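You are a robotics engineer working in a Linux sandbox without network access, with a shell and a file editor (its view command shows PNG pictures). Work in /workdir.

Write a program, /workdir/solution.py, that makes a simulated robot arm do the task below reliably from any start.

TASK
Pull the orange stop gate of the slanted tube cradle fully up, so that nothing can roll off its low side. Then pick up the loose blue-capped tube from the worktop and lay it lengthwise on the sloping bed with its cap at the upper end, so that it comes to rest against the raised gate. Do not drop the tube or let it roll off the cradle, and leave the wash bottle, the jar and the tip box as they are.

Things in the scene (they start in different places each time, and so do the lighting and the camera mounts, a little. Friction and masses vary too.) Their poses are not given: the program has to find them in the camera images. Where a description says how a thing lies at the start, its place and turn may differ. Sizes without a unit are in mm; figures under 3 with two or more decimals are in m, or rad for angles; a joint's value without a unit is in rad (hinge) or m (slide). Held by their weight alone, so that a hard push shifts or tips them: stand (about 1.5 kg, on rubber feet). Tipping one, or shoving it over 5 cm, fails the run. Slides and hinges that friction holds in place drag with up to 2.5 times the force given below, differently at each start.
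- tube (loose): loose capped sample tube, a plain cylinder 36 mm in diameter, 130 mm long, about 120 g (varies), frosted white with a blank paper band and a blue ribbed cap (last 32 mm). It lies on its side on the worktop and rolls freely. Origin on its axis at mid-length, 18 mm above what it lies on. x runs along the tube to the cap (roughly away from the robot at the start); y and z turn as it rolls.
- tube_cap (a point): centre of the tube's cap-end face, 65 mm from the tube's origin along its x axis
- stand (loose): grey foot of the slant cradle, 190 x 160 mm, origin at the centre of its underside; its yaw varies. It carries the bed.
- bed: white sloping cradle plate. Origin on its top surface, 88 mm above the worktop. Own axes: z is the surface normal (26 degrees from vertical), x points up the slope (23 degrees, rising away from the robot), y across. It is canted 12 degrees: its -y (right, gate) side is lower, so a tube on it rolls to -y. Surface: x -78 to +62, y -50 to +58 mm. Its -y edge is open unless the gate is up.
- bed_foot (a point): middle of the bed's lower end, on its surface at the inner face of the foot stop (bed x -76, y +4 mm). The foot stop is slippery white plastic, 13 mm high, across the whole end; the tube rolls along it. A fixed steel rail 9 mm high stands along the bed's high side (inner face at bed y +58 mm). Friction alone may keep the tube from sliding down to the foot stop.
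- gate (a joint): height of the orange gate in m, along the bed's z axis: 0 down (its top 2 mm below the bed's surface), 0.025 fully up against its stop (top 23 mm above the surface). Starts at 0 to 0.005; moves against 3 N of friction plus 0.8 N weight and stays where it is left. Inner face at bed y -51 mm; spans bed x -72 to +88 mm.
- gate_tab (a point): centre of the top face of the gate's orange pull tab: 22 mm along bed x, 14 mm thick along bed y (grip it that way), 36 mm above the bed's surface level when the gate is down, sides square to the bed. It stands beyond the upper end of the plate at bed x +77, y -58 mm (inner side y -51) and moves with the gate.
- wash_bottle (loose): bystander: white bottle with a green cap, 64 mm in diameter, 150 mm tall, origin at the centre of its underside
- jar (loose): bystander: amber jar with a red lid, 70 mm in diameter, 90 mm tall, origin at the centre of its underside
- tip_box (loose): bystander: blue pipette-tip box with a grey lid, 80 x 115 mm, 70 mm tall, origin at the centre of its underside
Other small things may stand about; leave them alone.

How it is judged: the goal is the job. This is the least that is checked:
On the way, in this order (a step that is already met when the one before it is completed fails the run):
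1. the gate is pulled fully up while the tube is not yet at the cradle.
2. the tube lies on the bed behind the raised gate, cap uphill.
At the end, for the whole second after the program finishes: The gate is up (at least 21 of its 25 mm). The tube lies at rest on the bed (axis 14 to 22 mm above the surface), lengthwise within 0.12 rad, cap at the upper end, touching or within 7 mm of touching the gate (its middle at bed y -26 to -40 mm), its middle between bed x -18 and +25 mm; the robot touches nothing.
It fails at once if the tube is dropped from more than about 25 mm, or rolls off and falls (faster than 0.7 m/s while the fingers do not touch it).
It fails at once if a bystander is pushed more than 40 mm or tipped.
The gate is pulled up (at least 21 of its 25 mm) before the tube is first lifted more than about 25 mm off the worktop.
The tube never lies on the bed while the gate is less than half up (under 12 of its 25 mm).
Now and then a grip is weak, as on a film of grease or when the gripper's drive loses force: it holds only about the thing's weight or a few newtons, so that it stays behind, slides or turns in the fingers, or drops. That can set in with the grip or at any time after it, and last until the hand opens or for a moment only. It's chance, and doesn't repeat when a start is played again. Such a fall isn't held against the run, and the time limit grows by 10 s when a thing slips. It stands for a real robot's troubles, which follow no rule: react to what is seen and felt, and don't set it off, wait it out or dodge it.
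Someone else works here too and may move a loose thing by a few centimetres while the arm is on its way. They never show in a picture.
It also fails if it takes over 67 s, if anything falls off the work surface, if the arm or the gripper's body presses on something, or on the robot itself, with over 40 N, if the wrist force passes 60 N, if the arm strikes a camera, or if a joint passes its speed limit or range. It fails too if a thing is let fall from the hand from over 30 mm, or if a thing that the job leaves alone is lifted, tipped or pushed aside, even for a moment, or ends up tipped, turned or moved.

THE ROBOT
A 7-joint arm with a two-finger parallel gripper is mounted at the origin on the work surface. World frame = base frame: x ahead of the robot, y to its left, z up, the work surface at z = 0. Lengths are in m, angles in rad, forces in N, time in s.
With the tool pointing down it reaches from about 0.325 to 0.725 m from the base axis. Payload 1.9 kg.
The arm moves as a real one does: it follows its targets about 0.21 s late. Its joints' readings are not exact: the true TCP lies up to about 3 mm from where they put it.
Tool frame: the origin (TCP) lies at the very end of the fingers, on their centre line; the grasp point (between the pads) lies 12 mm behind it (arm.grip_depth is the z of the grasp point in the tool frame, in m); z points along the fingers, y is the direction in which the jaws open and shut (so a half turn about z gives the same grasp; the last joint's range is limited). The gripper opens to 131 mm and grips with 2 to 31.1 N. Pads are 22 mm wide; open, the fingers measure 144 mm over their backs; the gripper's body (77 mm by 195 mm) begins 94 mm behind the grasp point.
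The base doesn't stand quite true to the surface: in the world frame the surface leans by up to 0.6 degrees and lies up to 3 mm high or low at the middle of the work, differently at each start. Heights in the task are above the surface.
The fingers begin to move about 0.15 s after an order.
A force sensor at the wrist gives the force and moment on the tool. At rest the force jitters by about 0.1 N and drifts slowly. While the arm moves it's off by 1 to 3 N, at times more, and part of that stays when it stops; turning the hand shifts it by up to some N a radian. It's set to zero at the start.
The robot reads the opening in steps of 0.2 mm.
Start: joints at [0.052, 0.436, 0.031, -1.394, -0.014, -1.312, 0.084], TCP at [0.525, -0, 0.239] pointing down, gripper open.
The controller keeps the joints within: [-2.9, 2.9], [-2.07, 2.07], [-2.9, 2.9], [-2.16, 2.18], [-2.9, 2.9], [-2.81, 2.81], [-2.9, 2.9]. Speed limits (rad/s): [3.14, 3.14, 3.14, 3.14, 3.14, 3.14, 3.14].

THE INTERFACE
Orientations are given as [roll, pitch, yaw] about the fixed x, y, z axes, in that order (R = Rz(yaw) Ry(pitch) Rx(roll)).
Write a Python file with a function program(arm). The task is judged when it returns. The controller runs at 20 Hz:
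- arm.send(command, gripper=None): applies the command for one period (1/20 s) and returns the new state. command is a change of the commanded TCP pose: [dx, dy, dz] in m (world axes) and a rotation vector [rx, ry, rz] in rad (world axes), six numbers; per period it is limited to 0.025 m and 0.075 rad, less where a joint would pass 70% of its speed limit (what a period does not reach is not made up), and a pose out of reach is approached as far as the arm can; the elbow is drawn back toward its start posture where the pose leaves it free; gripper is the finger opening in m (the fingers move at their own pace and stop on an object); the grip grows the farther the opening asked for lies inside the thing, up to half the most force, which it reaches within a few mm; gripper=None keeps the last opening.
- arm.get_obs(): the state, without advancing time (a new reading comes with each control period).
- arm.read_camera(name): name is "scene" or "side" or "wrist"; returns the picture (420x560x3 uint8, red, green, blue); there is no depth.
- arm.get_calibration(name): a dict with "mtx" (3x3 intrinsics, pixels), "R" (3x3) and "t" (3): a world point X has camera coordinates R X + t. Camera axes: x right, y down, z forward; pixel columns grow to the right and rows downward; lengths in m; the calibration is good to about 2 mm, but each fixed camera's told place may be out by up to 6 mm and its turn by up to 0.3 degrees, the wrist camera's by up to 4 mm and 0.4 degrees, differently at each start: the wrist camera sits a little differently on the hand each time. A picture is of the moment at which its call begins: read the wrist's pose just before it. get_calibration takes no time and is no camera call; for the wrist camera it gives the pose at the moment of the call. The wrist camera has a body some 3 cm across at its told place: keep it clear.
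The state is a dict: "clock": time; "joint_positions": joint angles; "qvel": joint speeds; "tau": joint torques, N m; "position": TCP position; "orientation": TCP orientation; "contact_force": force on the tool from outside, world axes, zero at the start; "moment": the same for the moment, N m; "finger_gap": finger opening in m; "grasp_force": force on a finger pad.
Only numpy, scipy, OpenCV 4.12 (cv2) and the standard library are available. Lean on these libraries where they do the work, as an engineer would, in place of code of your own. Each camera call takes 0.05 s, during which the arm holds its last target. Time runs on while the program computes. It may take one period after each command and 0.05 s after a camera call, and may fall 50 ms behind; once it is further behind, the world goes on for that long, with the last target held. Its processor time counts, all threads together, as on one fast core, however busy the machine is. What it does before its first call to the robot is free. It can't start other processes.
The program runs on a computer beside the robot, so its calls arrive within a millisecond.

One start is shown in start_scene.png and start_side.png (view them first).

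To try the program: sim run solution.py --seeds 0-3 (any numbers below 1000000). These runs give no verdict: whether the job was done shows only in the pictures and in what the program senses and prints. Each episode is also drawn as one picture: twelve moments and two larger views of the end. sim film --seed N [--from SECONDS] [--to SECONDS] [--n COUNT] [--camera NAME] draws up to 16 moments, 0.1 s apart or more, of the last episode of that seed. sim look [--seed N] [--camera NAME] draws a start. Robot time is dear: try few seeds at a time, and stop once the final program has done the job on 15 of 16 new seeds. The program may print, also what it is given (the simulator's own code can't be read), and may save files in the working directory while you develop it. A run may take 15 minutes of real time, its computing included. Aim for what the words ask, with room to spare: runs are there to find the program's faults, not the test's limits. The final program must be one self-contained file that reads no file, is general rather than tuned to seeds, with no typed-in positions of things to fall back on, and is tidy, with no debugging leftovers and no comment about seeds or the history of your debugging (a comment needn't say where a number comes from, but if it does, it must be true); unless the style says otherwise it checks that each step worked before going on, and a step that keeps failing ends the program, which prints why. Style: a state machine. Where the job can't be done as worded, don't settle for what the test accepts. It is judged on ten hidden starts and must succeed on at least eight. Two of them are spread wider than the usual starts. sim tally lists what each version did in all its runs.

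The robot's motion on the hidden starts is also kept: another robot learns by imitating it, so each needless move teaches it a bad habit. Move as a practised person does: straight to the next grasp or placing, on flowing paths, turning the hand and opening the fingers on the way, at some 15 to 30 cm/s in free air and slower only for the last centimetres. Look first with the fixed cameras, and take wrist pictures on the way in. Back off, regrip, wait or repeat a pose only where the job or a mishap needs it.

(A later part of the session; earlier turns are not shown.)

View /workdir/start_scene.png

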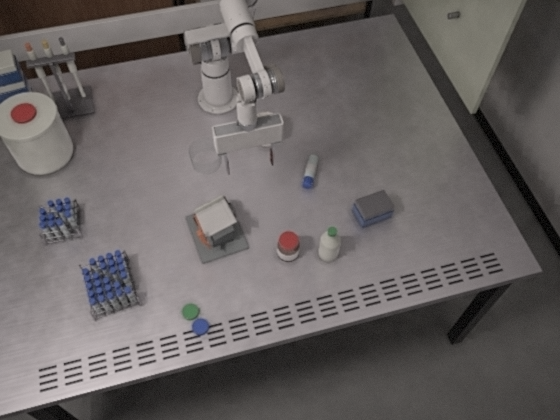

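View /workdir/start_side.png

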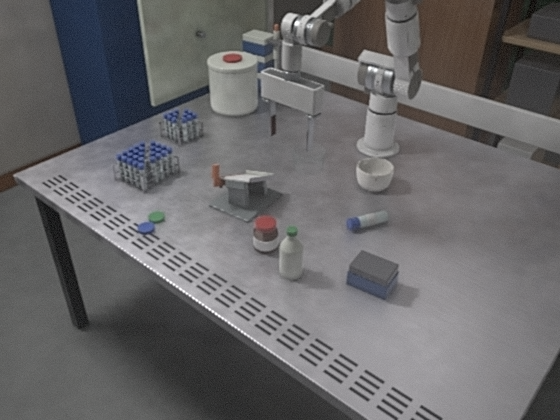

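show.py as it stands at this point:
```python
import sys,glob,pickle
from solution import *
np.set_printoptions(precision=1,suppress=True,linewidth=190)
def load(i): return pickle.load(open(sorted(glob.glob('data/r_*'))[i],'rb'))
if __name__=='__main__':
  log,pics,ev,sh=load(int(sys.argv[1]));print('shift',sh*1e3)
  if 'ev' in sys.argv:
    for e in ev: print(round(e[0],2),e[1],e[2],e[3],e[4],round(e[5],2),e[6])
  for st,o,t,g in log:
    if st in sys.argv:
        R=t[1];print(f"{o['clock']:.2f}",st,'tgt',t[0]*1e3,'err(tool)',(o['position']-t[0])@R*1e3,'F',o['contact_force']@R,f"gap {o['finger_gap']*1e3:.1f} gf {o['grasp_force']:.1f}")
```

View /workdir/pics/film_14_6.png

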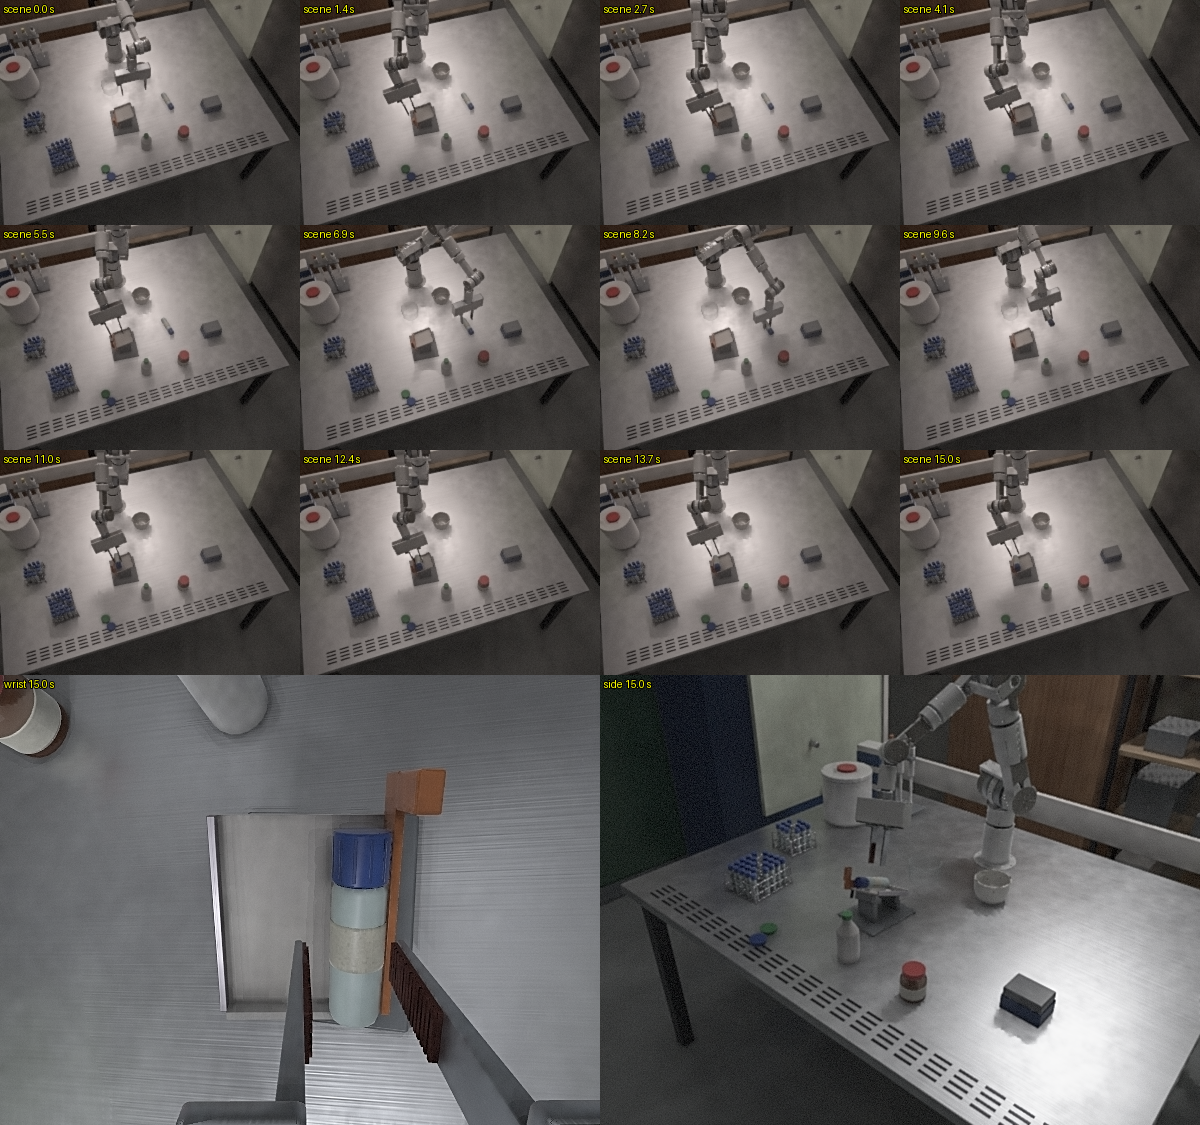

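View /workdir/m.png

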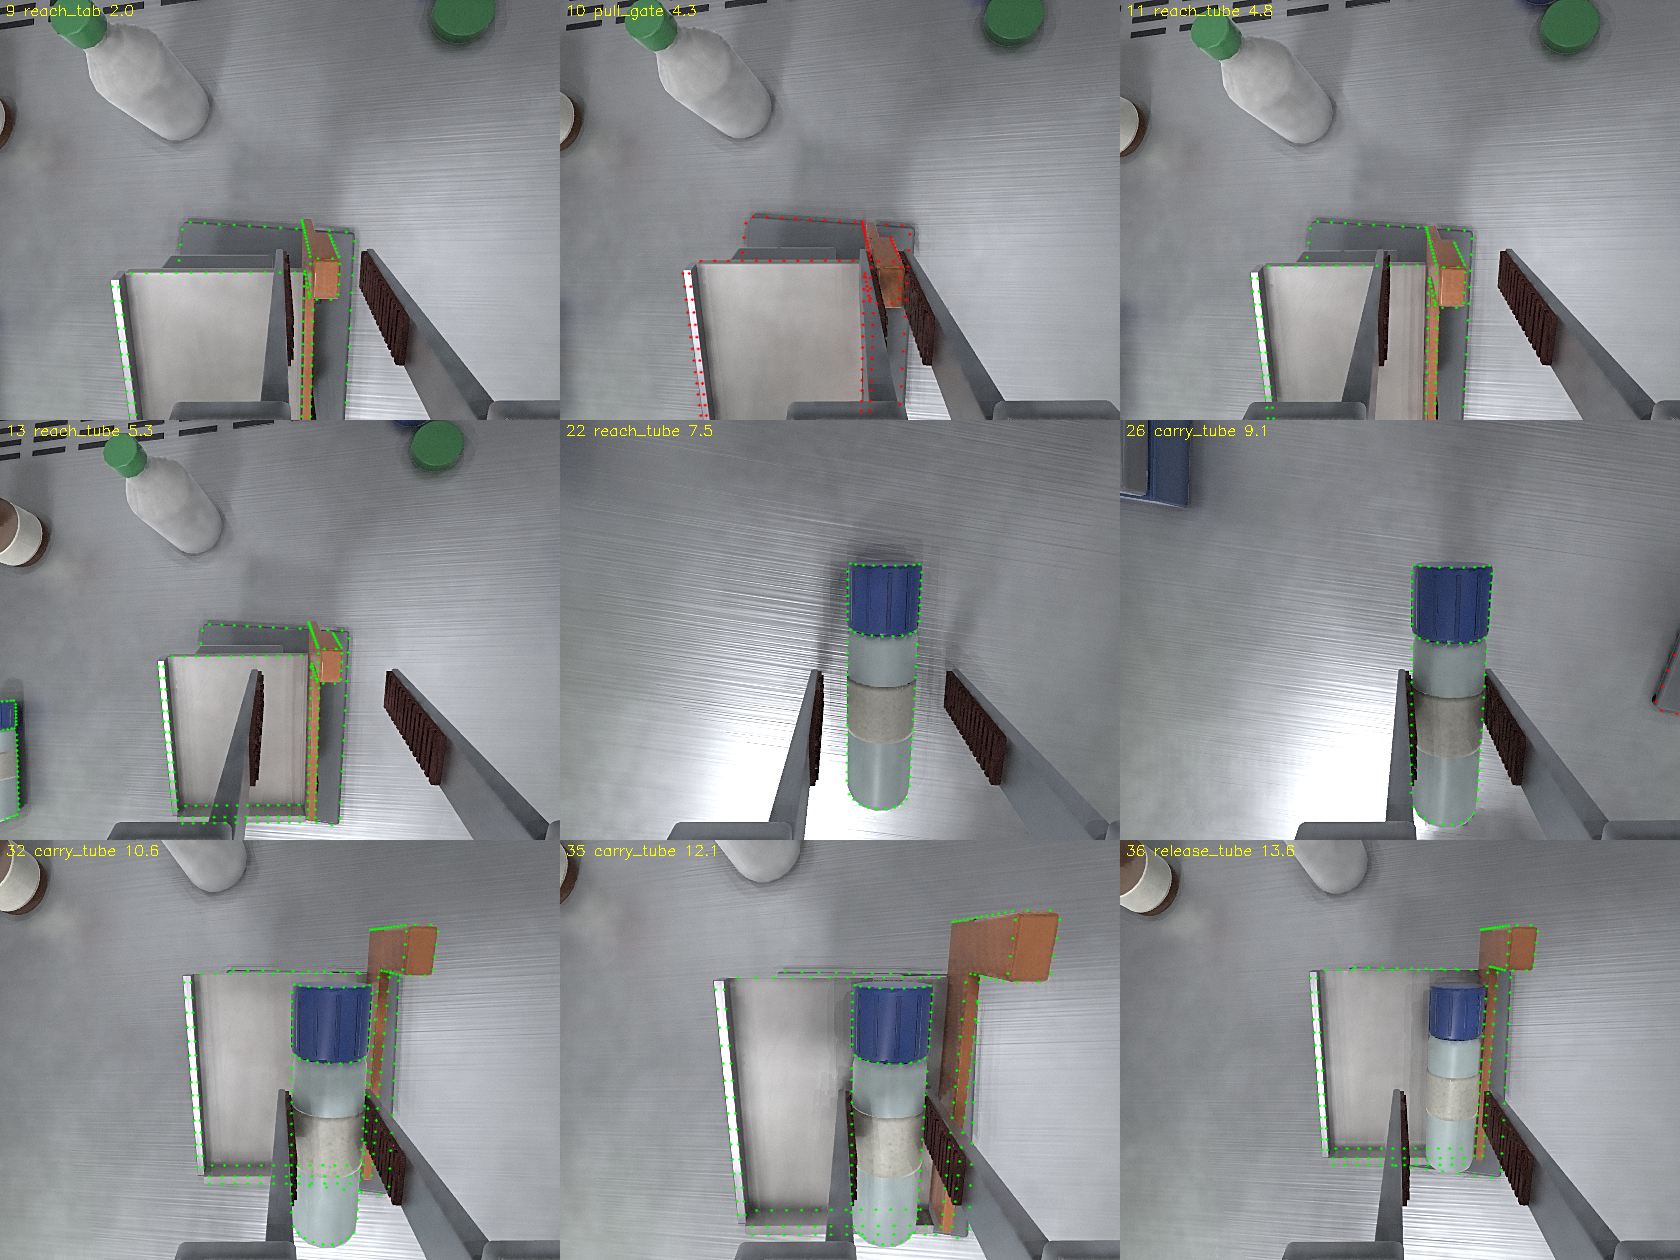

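```bash
cd /workdir; python3 - <<'E'
from show import *
log,pics,ev,sh=load(-1)
pp=None
for st,o,t,g in log:
    if pp is not None and st in('carry_tube','reach_tab'):
        dt=o['clock']-pp['clock'];R=t[1]
        print(f"{o['clock']:.2f} {st[:7]} v={norm(o['position']-pp['position'])/dt*100:5.1f}",o['position']*1e3,(o['position']-t[0])@R*1e3,o['contact_force']@R)
    pp=o
E
```

```text
0.42 reach_t v=  0.1 [525.    1.3 238.4] [-1.3 -3.2 -1.1] [-0.2 -0.1  0. ]
0.47 reach_t v=  0.4 [525.2   1.3 238.5] [-2.9 -7.1 -2.5] [0.1 0.  0.3]
0.52 reach_t v=  2.1 [525.8   0.4 238.6] [ -6.  -15.   -5.6] [-0.5 -0.1 -0.4]
0.62 reach_t v=  7.4 [528.6  -6.2 236.9] [ -8.3 -20.7  -7.7] [ 1.   0.2 -0.7]
0.67 reach_t v=  9.9 [530.2 -10.5 235.1] [-10.9 -26.5  -9. ] [0.1 0.4 0.5]
0.72 reach_t v= 12.4 [533.6 -15.4 233.4] [-12.2 -33.3 -10.7] [ 1.4 -1.2 -1.3]
0.77 reach_t v= 16.5 [537.1 -22.5 230.9] [-15.7 -44.3 -13.6] [-0.7  0.4 -2.5]
0.87 reach_t v= 22.5 [545.  -42.3 224. ] [-15.2 -42.4 -12.1] [ 2.   0.9 -1.3]
0.92 reach_t v= 22.5 [549.  -52.2 220.3] [-16.1 -44.5 -12. ] [0.7 0.5 0.8]
0.97 reach_t v= 21.5 [554.  -61.  216.8] [-16.  -47.5 -12.1] [-0.7 -2.7  0.2]
1.02 reach_t v= 25.6 [558.8 -72.3 213.2] [-18.1 -54.  -14.7] [ 0.5 -1.3 -0.7]
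1.12 reach_t v= 28.5 [568.3 -97.8 204.8] [-15.8 -43.9 -14.1] [ 2.   0.8 -0.3]
1.17 reach_t v= 24.4 [ 572.4 -108.7  201.2] [-15.4 -41.2 -15.4] [ 2.  -0.5 -0.8]
1.22 reach_t v= 23.5 [ 578.2 -118.5  198.2] [-12.6 -37.9 -16.6] [ 2.6 -0.7 -0.3]
1.27 reach_t v= 24.6 [ 582.8 -129.   193.9] [-11.1 -32.6 -19.6] [ 2.3  1.4 -1.8]
1.37 reach_t v= 21.8 [ 590.4 -147.   184.2] [ -6.4 -13.9 -18.6] [1.2 1.8 0.4]
1.42 reach_t v= 15.3 [ 593.5 -152.5  179.9] [ -4.6  -7.7 -21.5] [-0.  -0.3 -1.1]
1.47 reach_t v= 12.6 [ 597.  -156.   175.9] [ -2.6  -3.6 -24. ] [ 1.1 -0.2 -0.9]
1.52 reach_t v= 12.1 [ 600.1 -157.8  171.1] [ -1.4  -0.9 -27.2] [ 1.2  1.5 -2.3]
1.62 reach_t v= 12.7 [ 605.5 -158.2  159.6] [ -0.7   1.8 -21.6] [-0.5  0.9 -1.9]
1.67 reach_t v= 11.3 [ 607.6 -157.2  154.5] [ -0.7   1.8 -19.7] [-0.8 -0.1 -1.4]
1.72 reach_t v= 10.2 [ 610.2 -156.3  150.2] [ -0.    1.7 -17.9] [-0.3 -0.2 -1. ]
1.77 reach_t v=  9.4 [ 612.2 -155.6  146. ] [  0.2   1.9 -17.1] [ 0.5 -0.6 -0.8]
1.87 reach_t v=  8.3 [ 615.2 -154.2  138.3] [ -0.    1.9 -11.9] [ 0.2 -0.1 -1. ]
1.92 reach_t v=  6.5 [ 616.4 -153.3  135.5] [ -0.1   1.6 -10.4] [ 0.5 -0.7 -0.2]
1.97 reach_t v=  5.3 [ 617.8 -152.7  133.2] [ 0.3  1.5 -9.2] [ 0.1  0.  -0.2]
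2.02 reach_t v=  4.9 [ 618.9 -152.2  131.1] [ 0.4  1.3 -8.4] [ 0.4 -0.4 -0.2]
2.12 reach_t v=  4.1 [ 620.4 -151.3  127.4] [ 0.3  1.2 -4.2] [ 0.2 -0.2 -0.4]
2.17 reach_t v=  2.8 [ 620.8 -151.   126.1] [ 0.   1.1 -2.7] [ 0.7 -0.3 -0.2]
2.22 reach_t v=  1.6 [ 621.1 -151.   125.4] [ 0.   1.2 -1.9] [ 0.6 -0.2 -0.1]
8.22 carry_t v=  0.0 [507.4 221.8   8.7] [-0.4  1.3  1.8] [-0.6 -0.3 -1. ]
8.27 carry_t v=  0.0 [507.4 221.8   8.7] [-0.4  1.3  5.2] [-0.5 -0.1 -0.2]
8.32 carry_t v=  0.7 [507.1 221.6   8.7] [-0.7  1.4 10.5] [-0.2  0.   0.7]
8.37 carry_t v=  2.7 [506.1 221.2   9.5] [-1.8  1.7 20.8] [-1.2  0.2  1.3]
8.47 carry_t v=  8.2 [506.4 221.3  17.7] [-1.4  1.6 27.8] [-0.8 -0.5  1.2]
8.52 carry_t v= 12.1 [507.4 221.7  23.7] [-0.5  1.5 34.1] [-0.3 -0.8  0.8]
8.57 carry_t v= 14.1 [506.9 221.5  30.7] [-1.3  1.7 40.5] [-0.5 -1.3  1.7]
8.62 carry_t v= 18.3 [506.9 221.5  39.9] [-1.8  1.9 51.4] [-1.1  0.4  1.6]
8.72 carry_t v= 23.7 [508.1 221.8  63.5] [-1.   1.9 44.8] [-1.1  0.5 -1.9]
8.77 carry_t v= 23.3 [509.  222.2  75.1] [-0.2  1.8 42.4] [-0.2 -0.2 -0.4]
8.82 carry_t v= 21.5 [508.3 221.9  85.8] [-1.   1.9 39.1] [-1.2  0.8  1.2]
8.87 carry_t v= 21.9 [508.3 221.9  96.8] [-0.9 -2.1 37.4] [-0.2  0.5 -0.4]
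8.97 carry_t v= 19.6 [508.6 221.  116.3] [  0.4 -11.9  26.3] [ 0.2 -0.4  0.4]
9.02 carry_t v= 14.9 [508.7 219.9 123.7] [  1.  -21.   23.7] [ 0.8 -2.2 -0.8]
9.07 carry_t v= 13.7 [508.5 217.1 129.9] [  1.1 -30.4  21.7] [ 0.3 -1.1  0.3]
9.12 carry_t v= 17.3 [508.3 210.8 135.9] [  0.8 -43.9  20.6] [-1.3 -1.8  0.5]
9.22 carry_t v= 22.8 [509.6 190.6 146.3] [  1.2 -44.   13.3] [-0.1  2.6 -0.3]
9.27 carry_t v= 22.6 [510.7 180.  150.2] [  1.8 -46.8  11.3] [-0.1  0.6  1.9]
9.32 carry_t v= 21.4 [510.8 169.7 152.9] [  1.2 -50.   10.1] [ 2.3 -0.5 -0.2]
9.37 carry_t v= 25.1 [511.2 157.4 155.3] [  0.6 -57.9   9.8] [ 2.2 -0.4  1.4]
9.47 carry_t v= 28.7 [512.6 129.  159.1] [  0.5 -49.9   6.4] [-0.6  0.1  0.2]
9.52 carry_t v= 25.0 [513.4 116.5 160.3] [  0.4 -51.    5.8] [-0.8  0.5  1. ]
9.57 carry_t v= 22.9 [513.7 105.1 161. ] [ -0.2 -53.1   5.7] [-0.7 -1.2  1.3]
9.62 carry_t v= 26.8 [514.3  91.7 161.6] [ -1.1 -59.9   6.2] [-0.  -0.2 -0.7]
9.72 carry_t v= 29.3 [515.5  62.5 162.3] [ -1.4 -51.1   4.6] [-1.   1.6  1.1]
9.77 carry_t v= 25.1 [515.9  50.  162.4] [ -2.  -52.    4.5] [-0.2  1.  -0.2]
9.82 carry_t v= 23.7 [516.6  38.2 162.4] [ -2.3 -53.7   4.5] [ 0.4 -0.9 -0.4]
9.87 carry_t v= 28.5 [517.2  23.9 162.3] [ -3.5 -59.6   5. ] [-0.5 -0.9  1.4]
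9.97 carry_t v= 29.4 [518.6  -5.4 161.6] [ -3.4 -50.6   3.4] [-1.6  1.3  1.1]
10.02 carry_t v= 24.9 [518.9 -17.8 161.2] [ -4.1 -51.6   3. ] [-1.  -0.3  0.2]
10.07 carry_t v= 24.2 [520.  -29.9 161. ] [ -4.  -52.5   2.2] [-0.5 -1.  -1.4]
10.12 carry_t v= 27.8 [521.  -43.7 160.6] [ -4.3 -54.7   0.6] [ 0.9 -0.2 -0.8]
10.22 carry_t v= 27.7 [522.3 -71.3 157.9] [ -3.4 -39.   -2.6] [ 0.2  1.1 -1.4]
10.27 carry_t v= 22.2 [523.  -82.3 156.7] [ -3.2 -33.6  -5. ] [ 0.2 -0.3 -0.8]
10.32 carry_t v= 19.0 [524.3 -91.6 155.4] [ -2.  -27.3  -7.6] [-0.3  0.7 -0.2]
10.37 carry_t v= 18.0 [ 525.4 -100.3  153.4] [ -1.2 -18.9 -12.8] [-1.2  0.1  0.7]
10.47 carry_t v= 12.6 [ 527.2 -111.5  147.8] [ -0.6  -6.8 -18.6] [ 0.1 -0.3 -0.1]
10.52 carry_t v=  8.4 [ 528.8 -113.9  144.8] [  0.1  -3.8 -22.2] [ 0.2 -0.2  0.3]
10.57 carry_t v=  9.7 [ 531.3 -114.9  140.7] [  1.   -2.  -23.4] [ 0.7  0.8 -0.5]
10.62 carry_t v= 11.7 [ 533.3 -114.5  135.2] [  0.9  -1.3 -24.6] [ 0.7  1.2 -0.1]
10.72 carry_t v= 11.8 [ 537.8 -113.3  124.4] [  1.1  -0.4 -18.5] [1.3 1.6 1.8]
10.77 carry_t v=  9.7 [ 539.1 -112.7  119.7] [  0.7  -0.1 -16.7] [-0.7  0.9  0.5]
10.82 carry_t v=  8.8 [ 540.7 -112.3  115.7] [  0.7   0.3 -15. ] [0.4 0.7 0.6]
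10.87 carry_t v=  8.3 [ 542.1 -111.8  111.8] [  0.6   0.5 -14.2] [0.3 0.2 0. ]
10.97 carry_t v=  7.0 [ 544.4 -110.7  105.3] [ 0.3  0.7 -9.8] [ 0.1  0.5 -0.2]
11.02 carry_t v=  5.2 [ 545.2 -110.3  102.9] [ 0.2  0.8 -8.6] [-0.2 -0.4 -0.4]
11.07 carry_t v=  4.3 [ 546.2 -110.2  100.9] [ 0.3  1.  -7.6] [-0.4 -0.3 -0.3]
11.12 carry_t v=  4.0 [ 547.  -110.    99.1] [ 0.4  1.1 -7.2] [ 0.4 -0.1 -0.3]
11.22 carry_t v=  3.4 [ 548.1 -109.4   96. ] [ 0.2  1.1 -4.9] [ 0.9  0.1 -0. ]
11.27 carry_t v=  2.5 [ 548.5 -109.2   94.8] [ 0.2  1.1 -4.2] [ 0.1  0.4 -0. ]
11.32 carry_t v=  2.0 [ 549.  -109.1   93.9] [ 0.3  1.2 -3. ] [ 0. -0.  0.]
11.37 carry_t v=  1.7 [ 549.3 -109.    93.1] [ 0.2  1.2 -2.1] [-0.   0.2  0.5]
11.42 carry_t v=  1.2 [ 549.4 -108.9   92.5] [ 0.2  1.2 -1.5] [-0.1 -0.3  0.1]
11.47 carry_t v=  0.7 [ 549.6 -108.9   92.2] [ 0.2  1.3 -1.2] [ 0.1 -0.1 -0.4]
11.52 carry_t v=  0.4 [ 549.7 -108.9   92.1] [ 0.3  1.4 -1. ] [ 0.4 -0.2 -0.1]
11.57 carry_t v=  0.3 [ 549.8 -108.8   92. ] [ 0.3  1.3 -0.8] [ 0.2  0.1 -0.1]
11.62 carry_t v=  0.3 [ 549.9 -108.8   91.9] [ 0.4  1.6 -0.9] [ 0.3 -0.1 -0.1]
11.67 carry_t v=  0.3 [ 549.9 -108.7   91.8] [ 0.5  1.8 -1. ] [0.4 0.1 0. ]
11.72 carry_t v=  0.3 [ 550.  -108.6   91.7] [ 0.6  2.1 -1. ] [ 0.5 -0.1 -0. ]
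11.77 carry_t v=  0.5 [ 549.9 -108.4   91.5] [ 0.6  2.2 -1. ] [ 0.6 -0.  -0. ]
11.82 carry_t v=  0.5 [ 549.9 -108.2   91.4] [ 0.5  2.2 -0.9] [ 0.4  0.  -0.2]
11.87 carry_t v=  0.3 [ 549.9 -108.1   91.3] [ 0.5  2.1 -0.8] [ 0.4  0.  -0.2]
11.92 carry_t v=  0.2 [ 549.9 -108.    91.2] [ 0.5  2.1 -0.7] [ 0.5  0.2 -0.6]
11.97 carry_t v=  0.3 [ 549.9 -107.9   91.1] [ 0.4  2.  -0.6] [ 0.1  0.4 -0.9]
12.02 carry_t v=  0.4 [ 549.9 -107.7   91. ] [ 0.3  1.9 -0.5] [ 0.   0.2 -1.1]
12.07 carry_t v=  0.3 [ 549.9 -107.6   90.9] [ 0.3  1.8 -0.4] [-0.   0.2 -1.2]
12.12 carry_t v=  0.1 [ 549.9 -107.6   90.9] [ 0.3  1.7 -0.3] [ 0.1  0.3 -1.3]
```

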